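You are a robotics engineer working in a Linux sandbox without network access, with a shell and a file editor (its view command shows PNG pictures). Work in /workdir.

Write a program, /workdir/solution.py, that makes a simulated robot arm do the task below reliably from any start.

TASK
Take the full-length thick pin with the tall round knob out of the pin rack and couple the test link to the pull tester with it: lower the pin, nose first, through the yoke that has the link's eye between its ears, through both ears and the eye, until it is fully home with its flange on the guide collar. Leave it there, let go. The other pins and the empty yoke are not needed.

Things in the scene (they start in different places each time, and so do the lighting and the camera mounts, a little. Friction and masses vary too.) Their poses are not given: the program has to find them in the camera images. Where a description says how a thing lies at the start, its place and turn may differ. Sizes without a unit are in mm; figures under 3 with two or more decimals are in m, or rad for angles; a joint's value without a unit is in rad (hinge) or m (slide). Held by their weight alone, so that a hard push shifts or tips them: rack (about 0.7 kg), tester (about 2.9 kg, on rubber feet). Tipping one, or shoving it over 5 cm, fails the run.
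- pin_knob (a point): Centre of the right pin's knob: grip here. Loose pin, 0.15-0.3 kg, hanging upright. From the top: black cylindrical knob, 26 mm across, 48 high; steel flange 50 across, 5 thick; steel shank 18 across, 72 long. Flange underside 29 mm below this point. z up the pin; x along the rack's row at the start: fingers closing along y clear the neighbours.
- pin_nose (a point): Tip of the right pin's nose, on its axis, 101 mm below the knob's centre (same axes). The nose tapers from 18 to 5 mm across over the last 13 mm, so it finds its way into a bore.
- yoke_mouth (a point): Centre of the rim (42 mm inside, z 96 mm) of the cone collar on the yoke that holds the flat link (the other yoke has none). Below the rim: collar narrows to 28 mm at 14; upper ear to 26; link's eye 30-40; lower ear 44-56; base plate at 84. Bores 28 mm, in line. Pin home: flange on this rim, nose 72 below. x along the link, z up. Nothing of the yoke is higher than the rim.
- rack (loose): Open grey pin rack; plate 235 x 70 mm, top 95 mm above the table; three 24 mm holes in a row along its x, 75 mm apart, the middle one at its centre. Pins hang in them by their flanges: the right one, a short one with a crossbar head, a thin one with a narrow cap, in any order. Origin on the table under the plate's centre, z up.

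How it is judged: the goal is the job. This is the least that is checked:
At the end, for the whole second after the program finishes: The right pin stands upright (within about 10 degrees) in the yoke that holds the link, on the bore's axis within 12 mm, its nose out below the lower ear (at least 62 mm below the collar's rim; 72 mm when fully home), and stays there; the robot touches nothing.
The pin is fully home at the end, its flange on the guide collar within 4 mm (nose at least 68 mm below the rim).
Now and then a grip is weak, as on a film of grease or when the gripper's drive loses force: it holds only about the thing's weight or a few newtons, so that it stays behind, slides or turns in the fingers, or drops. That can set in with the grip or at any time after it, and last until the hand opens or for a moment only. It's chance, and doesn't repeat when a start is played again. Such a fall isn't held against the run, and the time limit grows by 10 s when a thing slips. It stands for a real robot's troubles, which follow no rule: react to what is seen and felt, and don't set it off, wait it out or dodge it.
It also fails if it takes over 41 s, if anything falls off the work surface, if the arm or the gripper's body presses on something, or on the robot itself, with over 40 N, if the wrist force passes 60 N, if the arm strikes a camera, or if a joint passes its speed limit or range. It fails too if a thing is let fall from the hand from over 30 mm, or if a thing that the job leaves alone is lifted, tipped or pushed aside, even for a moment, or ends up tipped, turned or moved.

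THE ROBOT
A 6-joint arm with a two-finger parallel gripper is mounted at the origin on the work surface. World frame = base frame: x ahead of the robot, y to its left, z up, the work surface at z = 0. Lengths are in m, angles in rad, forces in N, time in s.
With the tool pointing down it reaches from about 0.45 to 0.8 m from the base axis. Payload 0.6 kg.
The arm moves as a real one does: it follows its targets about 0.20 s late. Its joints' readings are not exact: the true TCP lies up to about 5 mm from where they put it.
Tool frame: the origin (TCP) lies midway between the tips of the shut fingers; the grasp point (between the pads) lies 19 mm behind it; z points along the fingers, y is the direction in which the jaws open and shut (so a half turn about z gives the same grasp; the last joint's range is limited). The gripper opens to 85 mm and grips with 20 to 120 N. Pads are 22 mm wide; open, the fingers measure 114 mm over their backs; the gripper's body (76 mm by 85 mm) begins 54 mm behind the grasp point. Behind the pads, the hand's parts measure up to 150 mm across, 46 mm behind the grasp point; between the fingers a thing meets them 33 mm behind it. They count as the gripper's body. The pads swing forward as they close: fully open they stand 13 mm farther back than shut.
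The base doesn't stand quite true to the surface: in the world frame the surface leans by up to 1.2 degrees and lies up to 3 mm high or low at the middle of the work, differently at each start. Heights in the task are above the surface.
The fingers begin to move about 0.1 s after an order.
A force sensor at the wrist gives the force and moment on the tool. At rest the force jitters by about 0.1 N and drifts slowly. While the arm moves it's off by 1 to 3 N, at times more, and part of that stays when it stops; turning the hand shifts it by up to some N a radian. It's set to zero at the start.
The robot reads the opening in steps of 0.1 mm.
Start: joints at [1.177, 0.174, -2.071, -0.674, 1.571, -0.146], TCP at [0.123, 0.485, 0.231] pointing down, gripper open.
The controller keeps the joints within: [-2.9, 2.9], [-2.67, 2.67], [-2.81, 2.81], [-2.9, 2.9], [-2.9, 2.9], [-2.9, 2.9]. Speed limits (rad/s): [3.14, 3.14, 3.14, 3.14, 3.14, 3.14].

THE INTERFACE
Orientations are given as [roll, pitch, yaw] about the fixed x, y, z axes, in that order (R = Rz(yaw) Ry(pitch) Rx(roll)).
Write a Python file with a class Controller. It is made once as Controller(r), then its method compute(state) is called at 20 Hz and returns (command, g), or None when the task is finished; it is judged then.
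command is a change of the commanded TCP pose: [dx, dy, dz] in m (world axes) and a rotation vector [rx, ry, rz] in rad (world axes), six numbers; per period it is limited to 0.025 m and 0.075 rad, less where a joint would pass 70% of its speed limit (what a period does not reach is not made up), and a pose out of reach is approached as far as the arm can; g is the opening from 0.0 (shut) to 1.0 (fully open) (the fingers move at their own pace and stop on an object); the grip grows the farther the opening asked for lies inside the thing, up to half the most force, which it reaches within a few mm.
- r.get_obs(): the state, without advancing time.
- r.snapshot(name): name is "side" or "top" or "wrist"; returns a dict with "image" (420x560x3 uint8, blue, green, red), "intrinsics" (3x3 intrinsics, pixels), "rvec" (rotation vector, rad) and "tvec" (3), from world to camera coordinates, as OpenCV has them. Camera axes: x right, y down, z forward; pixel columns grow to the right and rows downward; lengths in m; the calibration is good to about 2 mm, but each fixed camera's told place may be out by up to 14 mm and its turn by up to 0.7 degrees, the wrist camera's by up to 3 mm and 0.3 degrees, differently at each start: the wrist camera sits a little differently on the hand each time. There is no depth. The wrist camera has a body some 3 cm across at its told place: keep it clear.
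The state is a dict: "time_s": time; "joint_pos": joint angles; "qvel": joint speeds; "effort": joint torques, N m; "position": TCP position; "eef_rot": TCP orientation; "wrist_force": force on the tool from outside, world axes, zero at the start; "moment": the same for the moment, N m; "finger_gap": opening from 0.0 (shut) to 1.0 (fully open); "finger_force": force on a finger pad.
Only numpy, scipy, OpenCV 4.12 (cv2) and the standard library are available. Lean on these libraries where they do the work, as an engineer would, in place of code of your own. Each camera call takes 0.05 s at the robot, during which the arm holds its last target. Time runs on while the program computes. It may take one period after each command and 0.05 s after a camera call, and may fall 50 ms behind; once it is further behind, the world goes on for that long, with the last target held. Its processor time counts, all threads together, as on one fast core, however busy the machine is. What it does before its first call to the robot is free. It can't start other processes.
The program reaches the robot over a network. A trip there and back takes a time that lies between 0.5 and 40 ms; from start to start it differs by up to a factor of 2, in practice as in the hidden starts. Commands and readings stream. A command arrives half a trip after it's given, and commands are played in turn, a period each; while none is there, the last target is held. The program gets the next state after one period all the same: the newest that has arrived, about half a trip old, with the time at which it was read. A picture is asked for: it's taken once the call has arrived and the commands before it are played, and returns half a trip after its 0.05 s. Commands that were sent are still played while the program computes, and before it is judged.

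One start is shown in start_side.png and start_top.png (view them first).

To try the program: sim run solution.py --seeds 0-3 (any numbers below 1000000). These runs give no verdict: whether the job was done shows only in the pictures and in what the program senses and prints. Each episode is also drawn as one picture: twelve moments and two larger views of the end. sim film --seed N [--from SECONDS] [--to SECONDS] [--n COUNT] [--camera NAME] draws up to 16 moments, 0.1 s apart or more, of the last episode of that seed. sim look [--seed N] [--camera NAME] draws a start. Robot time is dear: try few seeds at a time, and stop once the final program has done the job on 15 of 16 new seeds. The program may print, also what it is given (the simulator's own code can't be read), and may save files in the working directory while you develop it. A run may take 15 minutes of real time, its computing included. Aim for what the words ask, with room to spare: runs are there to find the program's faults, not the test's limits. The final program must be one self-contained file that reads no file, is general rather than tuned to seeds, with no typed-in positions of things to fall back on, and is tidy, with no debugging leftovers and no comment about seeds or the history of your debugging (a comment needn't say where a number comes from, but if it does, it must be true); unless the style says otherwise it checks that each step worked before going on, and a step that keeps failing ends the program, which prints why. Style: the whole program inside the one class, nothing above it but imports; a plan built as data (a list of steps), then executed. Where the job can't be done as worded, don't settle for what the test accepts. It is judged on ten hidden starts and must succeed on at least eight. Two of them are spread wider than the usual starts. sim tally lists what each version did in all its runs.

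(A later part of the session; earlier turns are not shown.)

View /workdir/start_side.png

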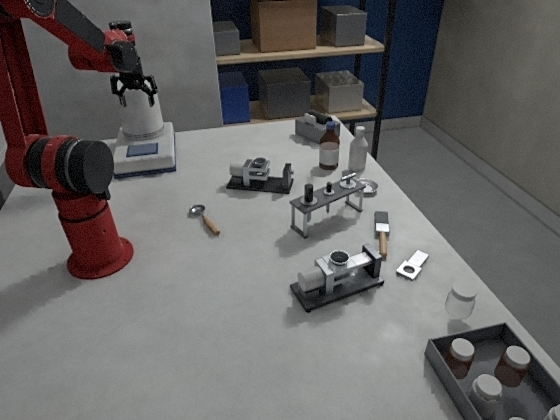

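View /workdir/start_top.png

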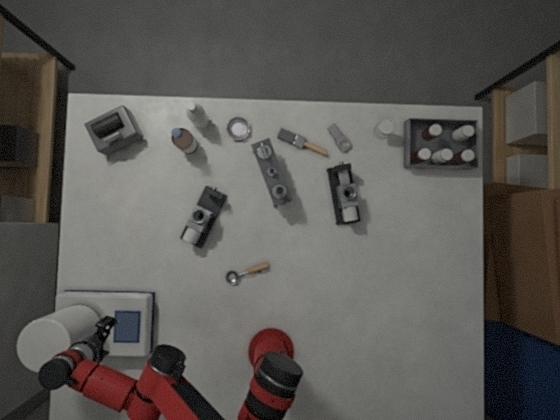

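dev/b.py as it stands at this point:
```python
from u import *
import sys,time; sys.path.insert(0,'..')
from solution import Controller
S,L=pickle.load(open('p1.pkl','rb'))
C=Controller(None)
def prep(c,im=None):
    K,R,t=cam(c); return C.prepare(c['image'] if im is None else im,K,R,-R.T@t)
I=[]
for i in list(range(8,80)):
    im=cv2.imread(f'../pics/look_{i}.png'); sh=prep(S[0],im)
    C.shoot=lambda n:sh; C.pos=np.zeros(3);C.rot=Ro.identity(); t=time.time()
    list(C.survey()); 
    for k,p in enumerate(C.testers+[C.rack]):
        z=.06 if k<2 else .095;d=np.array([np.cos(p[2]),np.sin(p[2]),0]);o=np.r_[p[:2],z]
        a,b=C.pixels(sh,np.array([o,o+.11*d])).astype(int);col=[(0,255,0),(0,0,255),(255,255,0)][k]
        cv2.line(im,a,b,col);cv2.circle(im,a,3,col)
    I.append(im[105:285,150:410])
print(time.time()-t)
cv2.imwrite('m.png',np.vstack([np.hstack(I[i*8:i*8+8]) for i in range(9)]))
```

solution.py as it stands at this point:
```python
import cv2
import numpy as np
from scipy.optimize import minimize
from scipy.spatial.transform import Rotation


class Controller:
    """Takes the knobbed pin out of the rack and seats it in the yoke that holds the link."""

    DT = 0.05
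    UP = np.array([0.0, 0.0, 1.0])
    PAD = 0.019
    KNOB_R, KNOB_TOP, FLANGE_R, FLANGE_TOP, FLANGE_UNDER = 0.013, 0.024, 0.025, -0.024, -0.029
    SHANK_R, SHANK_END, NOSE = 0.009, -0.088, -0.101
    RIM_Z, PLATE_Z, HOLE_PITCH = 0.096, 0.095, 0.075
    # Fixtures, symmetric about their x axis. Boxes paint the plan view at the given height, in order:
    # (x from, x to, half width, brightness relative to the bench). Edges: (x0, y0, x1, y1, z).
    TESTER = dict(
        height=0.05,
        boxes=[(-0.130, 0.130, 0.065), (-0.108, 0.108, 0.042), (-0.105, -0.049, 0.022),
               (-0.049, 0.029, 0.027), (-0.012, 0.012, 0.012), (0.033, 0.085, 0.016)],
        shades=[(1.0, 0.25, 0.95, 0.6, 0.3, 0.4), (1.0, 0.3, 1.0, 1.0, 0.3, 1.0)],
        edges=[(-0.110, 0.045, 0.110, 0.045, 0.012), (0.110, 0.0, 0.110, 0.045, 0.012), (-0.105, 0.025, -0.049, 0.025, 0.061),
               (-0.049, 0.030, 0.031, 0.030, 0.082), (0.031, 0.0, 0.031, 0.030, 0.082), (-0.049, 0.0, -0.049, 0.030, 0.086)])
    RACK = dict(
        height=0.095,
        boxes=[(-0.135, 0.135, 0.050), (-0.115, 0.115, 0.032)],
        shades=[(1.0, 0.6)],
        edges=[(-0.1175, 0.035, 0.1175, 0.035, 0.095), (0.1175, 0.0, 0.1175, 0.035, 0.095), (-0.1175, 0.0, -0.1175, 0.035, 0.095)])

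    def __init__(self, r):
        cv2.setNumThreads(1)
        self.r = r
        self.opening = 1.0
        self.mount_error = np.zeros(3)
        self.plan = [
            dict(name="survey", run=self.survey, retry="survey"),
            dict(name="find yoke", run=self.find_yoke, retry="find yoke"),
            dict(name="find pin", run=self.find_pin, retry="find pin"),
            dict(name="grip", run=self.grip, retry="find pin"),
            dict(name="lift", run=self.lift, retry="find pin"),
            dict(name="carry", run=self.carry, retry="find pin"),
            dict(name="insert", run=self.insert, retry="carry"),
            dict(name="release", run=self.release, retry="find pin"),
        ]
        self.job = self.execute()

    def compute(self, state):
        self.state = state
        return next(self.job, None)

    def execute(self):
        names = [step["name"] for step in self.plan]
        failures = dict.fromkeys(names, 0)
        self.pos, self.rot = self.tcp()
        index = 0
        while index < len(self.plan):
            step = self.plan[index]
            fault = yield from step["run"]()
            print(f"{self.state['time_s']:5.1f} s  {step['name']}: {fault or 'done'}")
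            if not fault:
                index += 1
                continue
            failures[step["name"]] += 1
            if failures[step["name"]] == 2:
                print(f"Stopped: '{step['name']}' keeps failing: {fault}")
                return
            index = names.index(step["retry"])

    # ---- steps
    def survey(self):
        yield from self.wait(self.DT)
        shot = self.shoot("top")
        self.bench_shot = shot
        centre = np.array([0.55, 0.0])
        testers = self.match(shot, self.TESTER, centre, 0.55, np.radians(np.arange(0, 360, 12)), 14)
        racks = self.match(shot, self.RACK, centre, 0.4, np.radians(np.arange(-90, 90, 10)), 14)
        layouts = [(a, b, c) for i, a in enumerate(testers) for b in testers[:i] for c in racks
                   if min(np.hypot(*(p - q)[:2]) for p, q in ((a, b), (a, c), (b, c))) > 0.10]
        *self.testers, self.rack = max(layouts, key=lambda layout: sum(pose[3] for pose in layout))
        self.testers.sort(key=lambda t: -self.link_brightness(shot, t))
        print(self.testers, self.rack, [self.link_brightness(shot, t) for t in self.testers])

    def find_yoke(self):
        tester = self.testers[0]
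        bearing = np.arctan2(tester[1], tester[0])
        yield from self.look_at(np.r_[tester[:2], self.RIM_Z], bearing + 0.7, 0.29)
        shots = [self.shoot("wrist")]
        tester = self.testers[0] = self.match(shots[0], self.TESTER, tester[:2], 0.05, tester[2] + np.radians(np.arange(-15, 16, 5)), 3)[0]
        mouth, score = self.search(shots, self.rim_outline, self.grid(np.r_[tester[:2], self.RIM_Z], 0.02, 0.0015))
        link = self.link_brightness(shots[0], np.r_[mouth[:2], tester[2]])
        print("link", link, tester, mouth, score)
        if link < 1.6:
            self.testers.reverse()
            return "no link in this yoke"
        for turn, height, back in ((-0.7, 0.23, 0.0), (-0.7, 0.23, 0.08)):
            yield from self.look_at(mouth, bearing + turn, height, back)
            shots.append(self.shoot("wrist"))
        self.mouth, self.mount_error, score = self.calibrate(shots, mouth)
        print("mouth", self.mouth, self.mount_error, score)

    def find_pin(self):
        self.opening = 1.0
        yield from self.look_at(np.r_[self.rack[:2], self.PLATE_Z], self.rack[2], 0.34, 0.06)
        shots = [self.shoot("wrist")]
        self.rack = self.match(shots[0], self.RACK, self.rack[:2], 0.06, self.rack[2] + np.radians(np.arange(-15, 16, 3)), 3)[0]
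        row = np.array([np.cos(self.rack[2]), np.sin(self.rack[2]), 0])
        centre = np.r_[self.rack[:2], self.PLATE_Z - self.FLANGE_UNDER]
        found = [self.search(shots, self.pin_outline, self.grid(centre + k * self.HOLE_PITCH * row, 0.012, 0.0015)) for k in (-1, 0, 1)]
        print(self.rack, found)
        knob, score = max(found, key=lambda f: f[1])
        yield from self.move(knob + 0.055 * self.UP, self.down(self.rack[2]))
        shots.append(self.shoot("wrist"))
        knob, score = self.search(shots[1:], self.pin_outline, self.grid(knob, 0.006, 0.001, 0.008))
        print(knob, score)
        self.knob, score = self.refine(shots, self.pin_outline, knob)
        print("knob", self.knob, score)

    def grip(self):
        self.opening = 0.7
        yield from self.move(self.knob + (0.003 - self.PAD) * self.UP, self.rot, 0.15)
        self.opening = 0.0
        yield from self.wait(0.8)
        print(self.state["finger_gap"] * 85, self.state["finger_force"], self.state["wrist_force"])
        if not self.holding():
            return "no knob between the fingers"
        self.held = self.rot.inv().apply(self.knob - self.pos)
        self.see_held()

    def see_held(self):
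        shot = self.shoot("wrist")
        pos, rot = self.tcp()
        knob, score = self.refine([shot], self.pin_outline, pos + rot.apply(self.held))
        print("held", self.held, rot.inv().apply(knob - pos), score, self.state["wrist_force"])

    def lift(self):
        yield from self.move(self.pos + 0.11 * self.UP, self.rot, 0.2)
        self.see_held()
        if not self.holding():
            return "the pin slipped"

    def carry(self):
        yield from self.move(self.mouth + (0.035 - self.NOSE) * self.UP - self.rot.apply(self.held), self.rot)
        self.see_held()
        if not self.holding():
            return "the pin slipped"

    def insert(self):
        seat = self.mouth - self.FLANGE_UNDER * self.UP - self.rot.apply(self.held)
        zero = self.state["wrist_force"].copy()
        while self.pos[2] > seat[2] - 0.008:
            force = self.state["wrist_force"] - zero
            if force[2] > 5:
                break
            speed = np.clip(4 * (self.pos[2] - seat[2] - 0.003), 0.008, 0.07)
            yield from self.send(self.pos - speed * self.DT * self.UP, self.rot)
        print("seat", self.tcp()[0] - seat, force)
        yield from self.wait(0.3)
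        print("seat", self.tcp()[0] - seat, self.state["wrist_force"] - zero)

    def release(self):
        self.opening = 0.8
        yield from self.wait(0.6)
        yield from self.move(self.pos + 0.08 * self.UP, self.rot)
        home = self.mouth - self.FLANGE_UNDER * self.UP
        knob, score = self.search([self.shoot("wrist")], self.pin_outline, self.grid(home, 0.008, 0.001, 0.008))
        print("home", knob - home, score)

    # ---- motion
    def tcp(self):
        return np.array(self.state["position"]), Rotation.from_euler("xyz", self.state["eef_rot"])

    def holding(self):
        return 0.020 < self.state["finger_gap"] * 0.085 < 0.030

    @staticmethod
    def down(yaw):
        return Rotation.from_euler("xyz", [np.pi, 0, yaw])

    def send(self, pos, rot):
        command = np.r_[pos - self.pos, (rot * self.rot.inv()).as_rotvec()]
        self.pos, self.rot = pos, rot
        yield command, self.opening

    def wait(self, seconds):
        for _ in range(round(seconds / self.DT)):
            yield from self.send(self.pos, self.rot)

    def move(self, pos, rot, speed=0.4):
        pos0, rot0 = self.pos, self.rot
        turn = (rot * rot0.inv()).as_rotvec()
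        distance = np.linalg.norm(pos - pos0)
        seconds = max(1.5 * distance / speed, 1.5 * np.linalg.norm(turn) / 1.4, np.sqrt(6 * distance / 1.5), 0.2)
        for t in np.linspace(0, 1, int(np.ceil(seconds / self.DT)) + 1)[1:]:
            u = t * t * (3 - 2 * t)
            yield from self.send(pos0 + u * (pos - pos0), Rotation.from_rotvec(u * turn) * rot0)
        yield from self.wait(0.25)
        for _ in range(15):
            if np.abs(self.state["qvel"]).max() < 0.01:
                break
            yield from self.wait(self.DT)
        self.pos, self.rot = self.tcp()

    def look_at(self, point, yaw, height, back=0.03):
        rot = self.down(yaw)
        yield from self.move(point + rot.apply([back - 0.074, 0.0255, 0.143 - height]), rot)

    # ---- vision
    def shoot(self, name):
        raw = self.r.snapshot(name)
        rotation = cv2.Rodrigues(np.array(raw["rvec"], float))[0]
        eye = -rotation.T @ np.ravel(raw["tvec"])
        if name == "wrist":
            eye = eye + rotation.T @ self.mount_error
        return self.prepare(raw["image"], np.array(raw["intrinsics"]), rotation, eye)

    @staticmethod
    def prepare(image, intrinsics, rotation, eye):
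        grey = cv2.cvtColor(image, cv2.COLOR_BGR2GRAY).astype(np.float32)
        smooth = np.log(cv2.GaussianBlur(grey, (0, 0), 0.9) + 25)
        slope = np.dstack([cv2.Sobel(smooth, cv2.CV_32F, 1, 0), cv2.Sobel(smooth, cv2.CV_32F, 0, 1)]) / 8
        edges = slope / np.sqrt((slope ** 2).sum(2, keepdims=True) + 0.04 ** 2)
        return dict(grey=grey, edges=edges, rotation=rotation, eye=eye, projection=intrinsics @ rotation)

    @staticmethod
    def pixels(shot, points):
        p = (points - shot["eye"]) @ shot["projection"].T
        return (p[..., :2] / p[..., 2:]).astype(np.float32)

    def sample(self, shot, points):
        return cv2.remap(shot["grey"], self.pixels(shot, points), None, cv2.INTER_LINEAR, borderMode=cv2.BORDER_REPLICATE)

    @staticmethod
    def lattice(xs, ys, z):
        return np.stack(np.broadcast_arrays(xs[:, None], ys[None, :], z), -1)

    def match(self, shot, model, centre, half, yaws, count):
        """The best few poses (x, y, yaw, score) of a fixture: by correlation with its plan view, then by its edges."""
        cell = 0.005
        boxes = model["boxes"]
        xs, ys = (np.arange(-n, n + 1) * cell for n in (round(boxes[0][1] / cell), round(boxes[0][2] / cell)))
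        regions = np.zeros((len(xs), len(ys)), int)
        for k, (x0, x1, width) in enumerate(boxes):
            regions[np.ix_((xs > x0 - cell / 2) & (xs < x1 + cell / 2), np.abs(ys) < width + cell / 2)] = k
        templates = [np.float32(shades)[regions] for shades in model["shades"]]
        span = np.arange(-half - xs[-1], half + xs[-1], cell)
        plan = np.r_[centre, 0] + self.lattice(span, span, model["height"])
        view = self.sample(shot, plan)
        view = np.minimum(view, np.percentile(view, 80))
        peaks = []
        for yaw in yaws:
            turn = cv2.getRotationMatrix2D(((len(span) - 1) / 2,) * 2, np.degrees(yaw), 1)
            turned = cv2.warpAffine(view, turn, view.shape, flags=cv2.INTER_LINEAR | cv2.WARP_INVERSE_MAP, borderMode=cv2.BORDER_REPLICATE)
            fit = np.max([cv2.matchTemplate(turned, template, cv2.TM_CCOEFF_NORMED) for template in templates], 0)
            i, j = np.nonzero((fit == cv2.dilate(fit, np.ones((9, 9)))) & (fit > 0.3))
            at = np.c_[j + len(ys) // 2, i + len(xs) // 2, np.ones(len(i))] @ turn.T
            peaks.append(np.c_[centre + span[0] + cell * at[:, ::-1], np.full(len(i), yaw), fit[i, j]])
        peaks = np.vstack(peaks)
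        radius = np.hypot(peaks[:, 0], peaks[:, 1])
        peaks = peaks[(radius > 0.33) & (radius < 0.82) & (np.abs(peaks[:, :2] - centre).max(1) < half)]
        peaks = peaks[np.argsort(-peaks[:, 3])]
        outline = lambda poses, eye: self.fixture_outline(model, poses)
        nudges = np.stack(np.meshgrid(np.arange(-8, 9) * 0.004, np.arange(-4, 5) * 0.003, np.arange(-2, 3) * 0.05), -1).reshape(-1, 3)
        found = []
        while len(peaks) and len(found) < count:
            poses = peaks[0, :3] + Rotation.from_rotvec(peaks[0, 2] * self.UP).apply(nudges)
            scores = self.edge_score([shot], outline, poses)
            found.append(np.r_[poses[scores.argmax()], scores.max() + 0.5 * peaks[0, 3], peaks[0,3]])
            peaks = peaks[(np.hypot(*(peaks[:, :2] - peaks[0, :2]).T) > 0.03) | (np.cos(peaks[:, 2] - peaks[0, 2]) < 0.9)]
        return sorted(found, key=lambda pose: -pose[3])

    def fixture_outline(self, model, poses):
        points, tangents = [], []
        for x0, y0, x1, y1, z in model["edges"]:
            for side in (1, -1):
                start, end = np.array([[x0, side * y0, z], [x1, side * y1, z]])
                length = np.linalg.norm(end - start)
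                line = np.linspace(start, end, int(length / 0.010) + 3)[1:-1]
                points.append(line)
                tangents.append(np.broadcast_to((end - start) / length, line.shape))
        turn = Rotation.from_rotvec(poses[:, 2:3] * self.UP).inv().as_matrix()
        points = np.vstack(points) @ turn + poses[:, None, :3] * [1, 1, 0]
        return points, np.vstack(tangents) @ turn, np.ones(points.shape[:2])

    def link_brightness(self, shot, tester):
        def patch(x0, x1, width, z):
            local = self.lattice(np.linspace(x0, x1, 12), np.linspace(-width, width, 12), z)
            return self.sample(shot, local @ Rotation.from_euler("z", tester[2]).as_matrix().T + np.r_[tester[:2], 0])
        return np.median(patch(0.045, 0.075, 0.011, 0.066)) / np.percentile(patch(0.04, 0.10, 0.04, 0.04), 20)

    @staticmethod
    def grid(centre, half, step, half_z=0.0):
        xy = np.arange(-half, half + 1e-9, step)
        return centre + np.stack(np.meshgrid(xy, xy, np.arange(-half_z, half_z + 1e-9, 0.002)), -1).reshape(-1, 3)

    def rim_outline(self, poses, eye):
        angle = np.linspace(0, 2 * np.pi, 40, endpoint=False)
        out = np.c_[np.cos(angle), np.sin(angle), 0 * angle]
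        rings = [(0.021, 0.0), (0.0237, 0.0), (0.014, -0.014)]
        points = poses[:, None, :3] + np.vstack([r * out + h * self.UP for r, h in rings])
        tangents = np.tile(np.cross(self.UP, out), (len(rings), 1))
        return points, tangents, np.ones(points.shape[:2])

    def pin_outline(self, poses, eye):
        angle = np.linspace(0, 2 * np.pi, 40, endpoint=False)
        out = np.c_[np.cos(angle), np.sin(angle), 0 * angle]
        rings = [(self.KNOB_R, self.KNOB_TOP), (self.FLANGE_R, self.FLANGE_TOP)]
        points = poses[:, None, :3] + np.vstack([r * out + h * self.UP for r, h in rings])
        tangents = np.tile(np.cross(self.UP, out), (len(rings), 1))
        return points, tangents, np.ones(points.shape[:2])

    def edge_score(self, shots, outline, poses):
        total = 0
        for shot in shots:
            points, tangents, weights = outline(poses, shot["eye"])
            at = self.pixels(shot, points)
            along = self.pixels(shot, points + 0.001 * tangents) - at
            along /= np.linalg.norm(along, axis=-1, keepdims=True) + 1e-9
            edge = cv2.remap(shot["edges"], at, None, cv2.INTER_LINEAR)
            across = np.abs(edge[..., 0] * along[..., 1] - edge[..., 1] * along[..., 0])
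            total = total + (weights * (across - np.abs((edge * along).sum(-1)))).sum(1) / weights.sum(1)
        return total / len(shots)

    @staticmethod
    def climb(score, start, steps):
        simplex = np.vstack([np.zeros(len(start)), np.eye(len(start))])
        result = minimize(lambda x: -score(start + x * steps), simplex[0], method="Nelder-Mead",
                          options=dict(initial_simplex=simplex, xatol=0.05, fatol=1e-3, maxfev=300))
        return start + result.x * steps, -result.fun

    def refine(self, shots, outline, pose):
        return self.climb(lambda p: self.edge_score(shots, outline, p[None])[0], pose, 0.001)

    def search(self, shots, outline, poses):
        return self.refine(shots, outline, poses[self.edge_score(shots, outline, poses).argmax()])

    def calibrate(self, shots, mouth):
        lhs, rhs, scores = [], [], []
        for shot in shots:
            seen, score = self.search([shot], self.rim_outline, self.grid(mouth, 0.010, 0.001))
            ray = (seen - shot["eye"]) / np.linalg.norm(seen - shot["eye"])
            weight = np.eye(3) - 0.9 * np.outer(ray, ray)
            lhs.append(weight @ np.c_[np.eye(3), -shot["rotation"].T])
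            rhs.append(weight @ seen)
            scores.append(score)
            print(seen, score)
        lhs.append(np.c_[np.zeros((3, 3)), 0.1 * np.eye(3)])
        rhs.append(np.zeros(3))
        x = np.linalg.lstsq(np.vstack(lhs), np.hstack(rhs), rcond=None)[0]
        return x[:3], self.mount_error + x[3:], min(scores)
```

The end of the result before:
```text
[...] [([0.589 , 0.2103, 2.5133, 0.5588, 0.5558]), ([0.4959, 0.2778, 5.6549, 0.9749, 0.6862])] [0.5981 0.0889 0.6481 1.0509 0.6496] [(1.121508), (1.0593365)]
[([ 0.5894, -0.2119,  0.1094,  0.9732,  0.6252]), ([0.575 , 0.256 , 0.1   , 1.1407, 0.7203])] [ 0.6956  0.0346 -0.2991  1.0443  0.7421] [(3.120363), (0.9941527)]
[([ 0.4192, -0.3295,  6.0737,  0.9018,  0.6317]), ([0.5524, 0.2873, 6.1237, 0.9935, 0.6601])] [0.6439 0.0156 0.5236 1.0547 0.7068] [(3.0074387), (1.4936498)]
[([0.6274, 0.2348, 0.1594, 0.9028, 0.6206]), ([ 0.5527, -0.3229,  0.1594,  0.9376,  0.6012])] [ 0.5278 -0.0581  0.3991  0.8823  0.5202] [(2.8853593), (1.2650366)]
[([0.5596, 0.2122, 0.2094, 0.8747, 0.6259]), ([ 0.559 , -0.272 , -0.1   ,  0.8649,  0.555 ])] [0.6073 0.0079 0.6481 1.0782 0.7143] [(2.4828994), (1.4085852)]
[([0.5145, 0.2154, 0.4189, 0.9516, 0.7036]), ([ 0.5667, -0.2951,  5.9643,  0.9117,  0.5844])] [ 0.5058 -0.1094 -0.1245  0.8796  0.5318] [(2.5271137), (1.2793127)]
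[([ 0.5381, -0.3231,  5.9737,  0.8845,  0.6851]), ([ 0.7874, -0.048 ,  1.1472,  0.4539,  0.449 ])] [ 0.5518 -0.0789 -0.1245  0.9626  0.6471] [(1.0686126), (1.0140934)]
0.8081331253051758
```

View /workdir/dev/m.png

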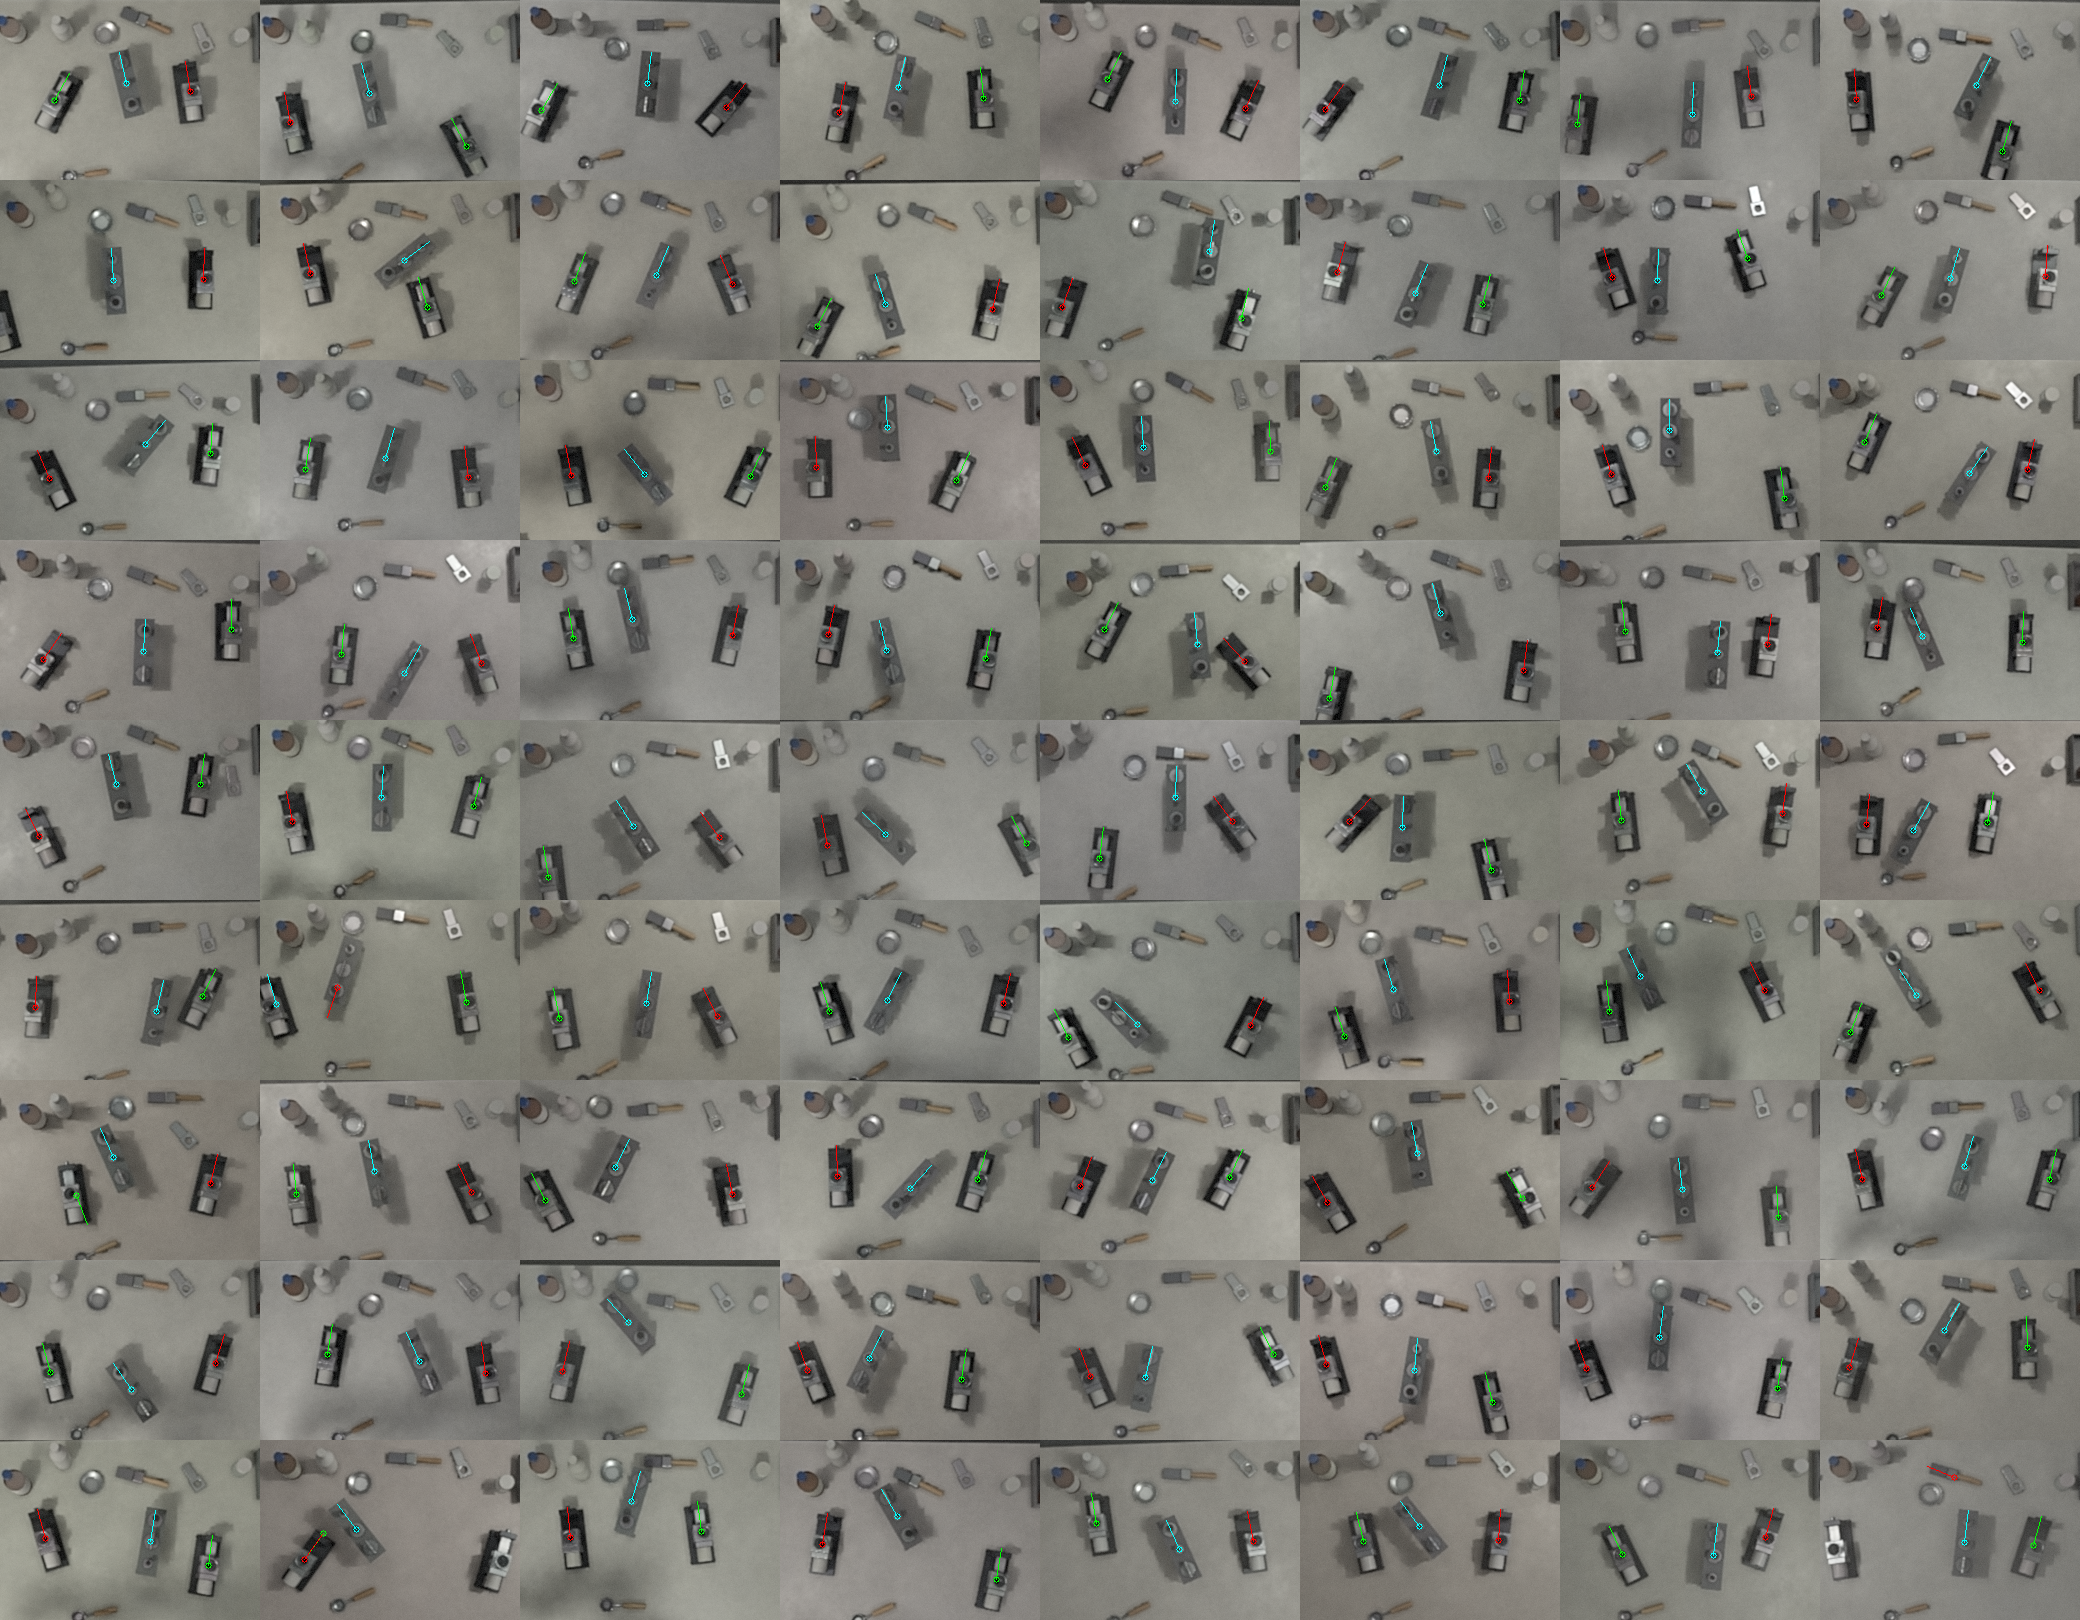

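```bash
cd /workdir; cat > dev/edit3.py <<'E'
s=open('/workdir/solution.py').read()
def rep(a,b):
    global s
    assert a in s,a
    s=s.replace(a,b)
a=s.index('    def match(');b=s.index('    def link_brightness')
s=s[:a]+'''    def match(self, shot, model, centre, half, yaws, count, cell):
        """The poses (x, y, yaw, score) near `centre` at which a fixture's straight edges fit best."""
        points, tangents, _ = (part[0] for part in self.fixture_outline(model, np.zeros((1, 3)), cell))
        size = np.ceil(np.abs(points[:, :2]).max(0) / cell).astype(int)
        kernels = {z: np.zeros(2 * size[::-1] + 1, np.float32) for z in points[:, 2]}
        for point, tangent in zip(points, tangents):
            i, j = size + np.rint(point[:2] / cell).astype(int)
            kernels[point[2]][j, i] += (abs(tangent[0]) - abs(tangent[1])) / len(points)
        reach = round(half / cell) + size
        pixel = (shot["eye"][2] - self.PLATE_Z) / shot["focal"]
        image = np.log(cv2.GaussianBlur(shot["grey"], (0, 0), 0.5 * cell / pixel) + 25)
        peaks = []
        for yaw in yaws:
            axes = cell * Rotation.from_euler("z", yaw).as_matrix()[:, :2]
            fit = 0
            for z, kernel in kernels.items():
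                homography = shot["projection"] @ np.c_[axes, np.r_[centre, z] - axes @ reach - shot["eye"]]
                view = cv2.warpPerspective(image, homography, tuple(2 * reach + 1), flags=cv2.INTER_LINEAR | cv2.WARP_INVERSE_MAP,
                                           borderMode=cv2.BORDER_REPLICATE)
                dx, dy = (np.abs(cv2.Sobel(view, cv2.CV_32F, k, 1 - k, scale=1 / 8)) for k in (1, 0))
                fit = fit + cv2.matchTemplate((dy - dx) / np.sqrt(dx ** 2 + dy ** 2 + 0.04 ** 2), kernel, cv2.TM_CCORR)
            j, i = np.nonzero((fit == cv2.dilate(fit, np.ones((7, 7)))) & (fit > 0.2))
            peaks.append(np.c_[centre + (np.c_[i, j] + size - reach) @ axes[:2].T, np.full(len(i), yaw), fit[j, i]])
        peaks = np.vstack(peaks)
        peaks = peaks[np.abs(np.hypot(peaks[:, 0], peaks[:, 1]) - 0.58) < 0.25]
        peaks = peaks[np.argsort(-peaks[:, 3])]
        found = []
        while len(peaks) and len(found) < count:
            found.append(peaks[0])
            peaks = peaks[np.hypot(*(peaks[:, :2] - peaks[0, :2]).T) > 0.06]
        return found

    def fixture_outline(self, model, poses, spacing=0.01):
        points, tangents = [], []
        for x0, y0, x1, y1, z in model:
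            for side in (1, -1):
                start, end = np.array([[x0, side * y0, z], [x1, side * y1, z]])
                length = np.linalg.norm(end - start)
                line = np.linspace(start, end, int(length / spacing) + 3)[1:-1]
                points.append(line)
                tangents.append(np.broadcast_to((end - start) / length, line.shape))
        turn = Rotation.from_rotvec(poses[:, 2:3] * self.UP).inv().as_matrix()
        points = np.vstack(points) @ turn + poses[:, None, :3] * [1, 1, 0]
        return points, np.vstack(tangents) @ turn, np.ones(points.shape[:2])

'''+s[b:]
a=s.index('    # Fixtures, sym');b=s.index('    def __init__')
s=s[:a]+'''    # Straight edges of the fixtures, each mirrored about the fixture's x axis: (x0, y0, x1, y1, z).
    TESTER = [(-0.110, 0.045, 0.110, 0.045, 0.012), (0.110, 0.0, 0.110, 0.045, 0.012), (-0.105, 0.024, -0.049, 0.024, 0.061),
              (-0.105, 0.0, -0.105, 0.022, 0.061), (-0.049, 0.030, 0.031, 0.030, 0.082), (0.031, 0.0, 0.031, 0.030, 0.082),
              (-0.049, 0.0, -0.049, 0.030, 0.082)]
    RACK = [(-0.1175, 0.035, 0.1175, 0.035, 0.095), (0.1175, 0.0, 0.1175, 0.035, 0.095), (-0.1175, 0.0, -0.1175, 0.035, 0.095)]

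'''+s[b:]
rep("0.55, np.radians(np.arange(0, 360, 12)), 14)","0.5, np.radians(np.arange(-180, 180, 8)), 6, 0.004)")
rep("0.4, np.radians(np.arange(-90, 90, 10)), 14)","0.35, np.radians(np.arange(-90, 90, 5)), 6, 0.004)")
rep("16, 5)), 3)[0]","16, 3)), 1, 0.002)[0]")
rep("16, 3)), 3)[0]","16, 2)), 1, 0.002)[0]")
rep("eye=eye, projection","eye=eye, focal=intrinsics[0, 0], projection")
open('/workdir/solution.py','w').write(s)
E
python3 dev/edit3.py; cd dev;  python3 b.py | sed 's/array//g;s/np.float32//g' 
```

View /workdir/dev/m.png

```text
[([ 0.5615,  0.2431, -0.4887,  0.6453]), ([ 0.591 , -0.2417,  0.0698,  0.6255])] [ 0.6201 -0.0143  0.2618  0.7378] [(4.6646714), (1.1794155)]
[([ 0.3946, -0.2956,  0.4887,  0.6404]), ([0.488 , 0.3303, 0.2094, 0.6371])] [0.5832 0.0462 0.2618 0.7378] [(3.4967928), (1.2823242)]
[([ 0.5347,  0.3674, -0.3491,  0.5137]), ([ 0.5354, -0.2973, -0.7679,  0.6829])] [ 0.6167 -0.0179 -0.0873  0.8047] [(3.957431), (1.2580783)]
[([ 0.5621, -0.2879,  0.0698,  0.5838]), ([ 0.5206,  0.2271, -0.2094,  0.6755])] [ 0.6064  0.0097 -0.2618  0.6172] [(3.6614153), (1.5231756)]
[([ 0.6389,  0.1928, -0.4887,  0.622 ]), ([ 0.5283, -0.2965, -0.4887,  0.6471])] [ 0.5581 -0.0449 -0.0873  0.7378] [(3.6136818), (1.2876776)]
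[([ 0.5545, -0.3445, -0.2094,  0.5744]), ([ 0.5319,  0.3494, -0.6283,  0.553 ])] [ 0.6091 -0.0598 -0.3491  0.7706] [(4.0289073), (1.4279842)]
[([0.4824, 0.3811, 3.002 , 0.5659]), ([ 0.5713, -0.2471,  0.0698,  0.6969])] [ 0.5146 -0.0371 -0.0873  0.7973] [(1.7173404), (1.0222744)]
[([ 0.3709, -0.2115, -0.3491,  0.6413]), ([0.5684, 0.31  , 0.0698, 0.7069])] [ 0.6051 -0.1184 -0.4363  0.7057] [(3.519322), (1.0975686)]
[([ 0.4172,  0.4488, -2.8623,  0.4684]), ([ 0.5618, -0.2895, -0.0698,  0.7226])] [0.5595 0.0289 0.0873 0.6593] [(2.544062), (1.4845123)]
[([ 0.4633, -0.1622, -2.8623,  0.654 ]), ([0.5893, 0.2578, 0.2094, 0.7153])] [ 0.6312 -0.0781 -0.8727  0.5532] [(3.1150293), (1.238319)]
[([ 0.5518,  0.2505, -0.3491,  0.5803]), ([ 0.5422, -0.3178,  0.3491,  0.5692])] [ 0.5747 -0.0512 -0.4363  0.6028] [(2.4433353), (1.1313311)]
[([ 0.4002,  0.3062, -0.4887,  0.5504]), ([ 0.4536, -0.3189, -0.2094,  0.6327])] [0.4762 0.0589 0.2618 0.795 ] [(3.0451655), (1.1051844)]
[([ 0.4132, -0.2822, -0.3491,  0.5715]), ([ 0.4712,  0.3565, -0.3491,  0.5526])] [ 0.6589 -0.1654 -0.1745  0.7185] [(6.5375614), (1.1770294)]
[([ 0.4721, -0.2125, -0.2094,  0.6504]), ([ 0.5945,  0.3054, -0.2094,  0.558 ])] [ 0.5135  0.0258 -0.4363  0.7056] [(2.5566728), (1.2269857)]
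[([ 0.6362, -0.2368,  0.3491,  0.5882]), ([0.5773, 0.2526, 0.3491, 0.6523])] [ 0.5613  0.0833 -0.0873  0.6463] [(5.349063), (1.1309136)]
[([ 0.5125,  0.2192, -0.4887,  0.5863]), ([ 0.5685, -0.3662, -0.0698,  0.5194])] [ 0.5631 -0.0284 -0.2618  0.6631] [(2.5337787), (1.4054232)]
[([ 0.5804, -0.3109, -0.0698,  0.6075]), ([0.4969, 0.2617, 0.4887, 0.6186])] [ 0.6142 -0.0852 -0.6981  0.6236] [(5.820995), (1.0709295)]
[([ 0.5314,  0.2779, -0.2094,  0.5483]), ([ 0.4951, -0.3046,  0.0698,  0.609 ])] [ 0.5674 -0.0106 -0.3491  0.7719] [(3.151571), (1.049891)]
[([ 0.5027, -0.3871, -0.4887,  0.6561]), ([0.5077, 0.2568, 0.2094, 0.6925])] [ 0.5096 -0.0078  0.6981  0.6601] [(3.2738798), (1.1702011)]
[([ 0.4879, -0.1935, -0.4887,  0.6139]), ([0.5405, 0.3081, 0.0698, 0.586 ])] [0.6744 0.047  0.0873 0.62  ] [(4.0989795), (1.0738665)]
[([ 0.578 , -0.388 , -3.1416,  0.4739]), ([0.5449, 0.2737, 0.4887, 0.6188])] [0.6045 0.065  0.0873 0.7785] [(1.7970471), (1.0349256)]
[([ 0.4684,  0.3489, -0.3491,  0.5518]), ([ 0.4973, -0.2369, -0.0698,  0.7119])] [ 0.5873 -0.0503  0.1745  0.756 ] [(2.2803533), (1.0503832)]
[([ 0.4217, -0.3585,  0.2094,  0.5454]), ([0.5164, 0.256 , 0.3491, 0.733 ])] [0.662  0.04   0.     0.6384] [(3.22456), (1.0904316)]
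[([ 0.6372,  0.2747, -0.3491,  0.575 ]), ([ 0.5228, -0.3009, -0.2094,  0.6612])] [ 0.5156 -0.098  -0.6109  0.7463] [(3.2537158), (0.92418224)]
[([ 0.595 , -0.3881, -0.0698,  0.5556]), ([ 0.4993,  0.2841, -0.6283,  0.5528])] [ 0.5195 -0.0736 -0.0873  0.6254] [(3.7197976), (1.1904647)]
[([ 0.5124,  0.151 , -0.0698,  0.5607]), ([ 0.4736, -0.3513,  0.3491,  0.6001])] [ 0.4435 -0.0725 -0.5236  0.6588] [(2.3407183), (1.2064312)]
[([0.5744, 0.2506, 0.2094, 0.6638]), ([ 0.572 , -0.3196, -0.2094,  0.6601])] [0.6339 0.031  0.1745 0.6727] [(2.8269482), (1.0202727)]
[([ 0.4907, -0.2982, -0.2094,  0.7275]), ([ 0.5853,  0.2624, -0.2094,  0.6908])] [0.5239 0.051  0.2618 0.5874] [(3.08344), (1.0432973)]
[([ 0.5982,  0.2099, -0.4887,  0.6002]), ([ 0.4863, -0.2935,  0.6283,  0.608 ])] [ 0.5405 -0.1213  0.0873  0.5821] [(3.5682907), (1.1144972)]
[([ 0.3595,  0.3349, -0.2094,  0.5912]), ([ 0.4461, -0.3541, -0.2094,  0.6552])] [ 0.6501 -0.0643  0.2618  0.7893] [(4.711644), (1.1560118)]
[([0.5996, 0.208 , 0.0698, 0.6211]), ([ 0.5393, -0.3003, -0.2094,  0.5855])] [ 0.5113 -0.1211 -0.0873  0.6413] [(2.9635005), (1.5988672)]
[([ 0.5499, -0.2887, -0.0698,  0.6831]), ([0.6072, 0.2343, 3.002 , 0.5729])] [0.5722 0.0677 0.3491 0.7559] [(3.943628), (3.5500393)]
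[([ 0.6862, -0.2825, -0.2094,  0.5848]), ([0.5104, 0.2961, 0.4887, 0.5113])] [0.6807 0.019  0.1745 0.7074] [(3.7868676), (1.6327564)]
[([ 0.607 , -0.323 , -0.3491,  0.4914]), ([0.5634, 0.3218, 0.2094, 0.6098])] [0.642  0.     0.     0.6269] [(2.9668975), (1.2131327)]
[([0.3664, 0.332 , 0.0698, 0.4907]), ([ 0.4955, -0.272 ,  0.6283,  0.6372])] [0.534  0.0277 0.5236 0.724 ] [(2.3343725), (1.1034523)]
[([ 0.4697, -0.4368,  0.4887,  0.537 ]), ([0.4809, 0.2675, 0.2094, 0.6566])] [0.5104 0.0622 0.7854 0.6684] [(2.1005654), (1.0347896)]
[([ 0.4291,  0.221 , -0.0698,  0.5903]), ([ 0.5534, -0.2497,  0.6283,  0.7076])] [ 0.638  -0.048   0.      0.6807] [(2.5423422), (1.1907933)]
[([ 0.3811, -0.2445,  0.2094,  0.6097]), ([ 0.5624,  0.2605, -0.7679,  0.6427])] [ 0.536   0.0695 -0.0873  0.6449] [(3.8640683), (1.5348021)]
[([0.5671, 0.2137, 0.0698, 0.5768]), ([ 0.5763, -0.3573, -0.2094,  0.641 ])] [ 0.662  -0.0739  0.5236  0.7975] [(2.7780247), (1.157901)]
[([ 0.5536, -0.1562, -0.2094,  0.6608]), ([ 0.553 ,  0.2725, -0.0698,  0.6566])] [ 0.5236  0.0984 -0.5236  0.7369] [(5.04365), (0.96306133)]
[([ 0.5732, -0.2887, -0.4887,  0.5765]), ([ 0.5398,  0.3135, -0.0698,  0.5756])] [ 0.5213 -0.1168 -0.1745  0.6262] [(2.8724234), (1.2806336)]
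[([0.5468, 0.3947, 0.3491, 0.5077]), ([ 0.552 , -0.2981,  0.2094,  0.6161])] [ 0.6676  0.136  -0.3491  0.4657] [(3.4948652), (1.0082499)]
[([0.5041, 0.2929, 0.2094, 0.5805]), ([ 0.5028, -0.2606,  0.4887,  0.6456])] [ 0.5472 -0.0158 -0.1745  0.7314] [(2.7614155), (1.1035132)]
[([0.5226, 0.2625, 0.3491, 0.6403]), ([ 0.5442, -0.3545, -0.2094,  0.5858])] [ 0.5601  0.0496 -0.5236  0.6197] [(5.24698), (1.1857969)]
[([0.4342, 0.3371, 0.4887, 0.5674]), ([ 0.4652, -0.3128, -0.4887,  0.6493])] [0.5019 0.1499 0.7854 0.704 ] [(6.1229005), (1.0774534)]
[([0.4324, 0.2764, 0.3491, 0.614 ]), ([ 0.5558, -0.3124,  0.0698,  0.6704])] [0.5978 0.0998 0.2618 0.6075] [(4.1354275), (1.0765463)]
[([ 0.5941, -0.2956, -2.7227,  0.5421]), ([ 0.5206,  0.2665, -3.002 ,  0.6225])] [0.6433 0.1406 0.4363 0.6895] [(2.5293555), (1.8744683)]
[([ 0.4513,  0.3254, -0.3491,  0.5677]), ([ 0.591 , -0.3497,  0.4887,  0.6553])] [0.6462 0.1294 0.5236 0.6032] [(5.5057173), (1.1281571)]
[([0.5196, 0.1816, 0.2094, 0.5413]), ([ 0.5447, -0.3137, -0.2094,  0.5831])] [0.6368 0.0316 0.4363 0.63  ] [(3.839892), (1.1143501)]
[([0.5126, 0.3061, 0.0698, 0.5406]), ([ 0.5156, -0.3148,  0.3491,  0.6492])] [0.5899 0.0273 0.1745 0.6173] [(3.8484874), (1.0042864)]
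[([0.502 , 0.3459, 0.4887, 0.5173]), ([ 0.5037, -0.3206,  0.2094,  0.5249])] [ 0.6012  0.0909 -0.4363  0.7693] [(3.5721548), (1.5067114)]
[([ 0.5578, -0.271 , -0.3491,  0.5773]), ([0.578 , 0.2305, 0.0698, 0.6518])] [ 0.533  -0.0283 -0.7854  0.5896] [(3.0174541), (1.1972423)]
[([ 0.5672, -0.2402, -0.4887,  0.6987]), ([ 0.5429,  0.2963, -0.3491,  0.5827])] [ 0.558   0.036  -0.4363  0.8302] [(4.599884), (1.1370165)]
[([ 0.4947, -0.3646,  0.4887,  0.461 ]), ([0.4914, 0.3403, 0.4887, 0.5465])] [0.6531 0.0141 0.1745 0.6838] [(5.505511), (1.1376269)]
[([ 0.4252, -0.3375,  0.0698,  0.5869]), ([ 0.5387,  0.3247, -0.6283,  0.5752])] [0.5257 0.0019 0.0873 0.7952] [(2.2124135), (1.0334388)]
[([ 0.5636, -0.3838, -0.3491,  0.5348]), ([0.5709, 0.2866, 0.2094, 0.7287])] [ 0.606  -0.08   -0.3491  0.6064] [(2.8878894), (1.296962)]
[([0.5242, 0.2562, 0.2094, 0.6274]), ([ 0.5472, -0.3352, -0.3491,  0.618 ])] [ 0.4553 -0.0321  0.6109  0.7023] [(4.2772202), (0.98254657)]
[([0.5818, 0.1975, 3.002 , 0.6819]), ([ 0.5076, -0.3679,  0.0698,  0.5564])] [ 0.5536 -0.1307  0.4363  0.6941] [(3.2069018), (1.1506872)]
[([ 0.4392, -0.3513, -0.3491,  0.6318]), ([ 0.5244,  0.2835, -0.2094,  0.644 ])] [0.6932 0.0471 0.6981 0.7026] [(2.23299), (1.0347584)]
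[([ 0.4877, -0.2134,  3.002 ,  0.5616]), ([0.5294, 0.3373, 0.3491, 0.6425])] [ 0.5666  0.1114 -0.4363  0.628 ] [(2.9863636), (0.9858733)]
[([ 0.578 , -0.4019,  0.4887,  0.4711]), ([0.5024, 0.2594, 0.3491, 0.5734])] [ 0.4992  0.0577 -0.1745  0.5508] [(3.5981333), (1.0568025)]
[([ 0.4102, -0.2465,  0.2094,  0.7571]), ([0.5506, 0.3436, 0.2094, 0.6018])] [ 0.5273  0.0324 -0.1745  0.7084] [(3.0917711), (0.9506163)]
[([ 0.4542, -0.3354, -0.2094,  0.6447]), ([0.5355, 0.3438, 0.3491, 0.6421])] [ 0.641   0.0764 -0.0873  0.7253] [(3.7689145), (1.1634802)]
[([ 0.602 , -0.304 , -3.1416,  0.533 ]), ([ 0.5352,  0.3344, -0.2094,  0.5228])] [ 0.6626 -0.005  -0.5236  0.8033] [(2.5692372), (1.3031207)]
[([ 0.4742, -0.2988, -0.2094,  0.5607]), ([0.5725, 0.2788, 0.2094, 0.6172])] [ 0.557  -0.0987 -0.1745  0.6907] [(2.9805138), (1.2487384)]
[([ 0.4856, -0.4108, -0.3491,  0.5165]), ([ 0.4946,  0.2776, -0.6283,  0.6307])] [0.5973 0.0867 0.6981 0.6839] [(5.5358224), (1.0725981)]
[([ 0.589 , -0.2138,  0.0698,  0.6141]), ([0.5763, 0.2545, 0.0698, 0.7438])] [ 0.699   0.0305 -0.2618  0.643 ] [(2.9447973), (0.9730278)]
[([ 0.4111, -0.3263, -0.2094,  0.5838]), ([ 0.5543,  0.2894, -0.2094,  0.5582])] [0.6457 0.0183 0.5236 0.6842] [(3.0252886), (1.5175016)]
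[([ 0.6099,  0.2346, -3.002 ,  0.5277]), ([ 0.5564, -0.3203,  0.0698,  0.5418])] [ 0.5287 -0.0585  0.4363  0.6151] [(2.5271268), (1.1694771)]
[([0.5584, 0.2104, 0.2094, 0.5683]), ([ 0.5616, -0.2724, -0.2094,  0.5125])] [0.6073 0.0063 0.6981 0.6764] [(2.481997), (1.3560613)]
[([0.514 , 0.221 , 0.4887, 0.6265]), ([ 0.566 , -0.2953, -0.3491,  0.6164])] [ 0.5044 -0.1084 -0.0873  0.5968] [(2.42301), (1.2808398)]
[([0.5318, 0.3756, 0.0698, 0.4589]), ([ 0.5373, -0.3274, -0.3491,  0.5729])] [ 0.551  -0.0804 -0.0873  0.6162] [(3.6463733), (1.062446)]
0.8562281131744385
```

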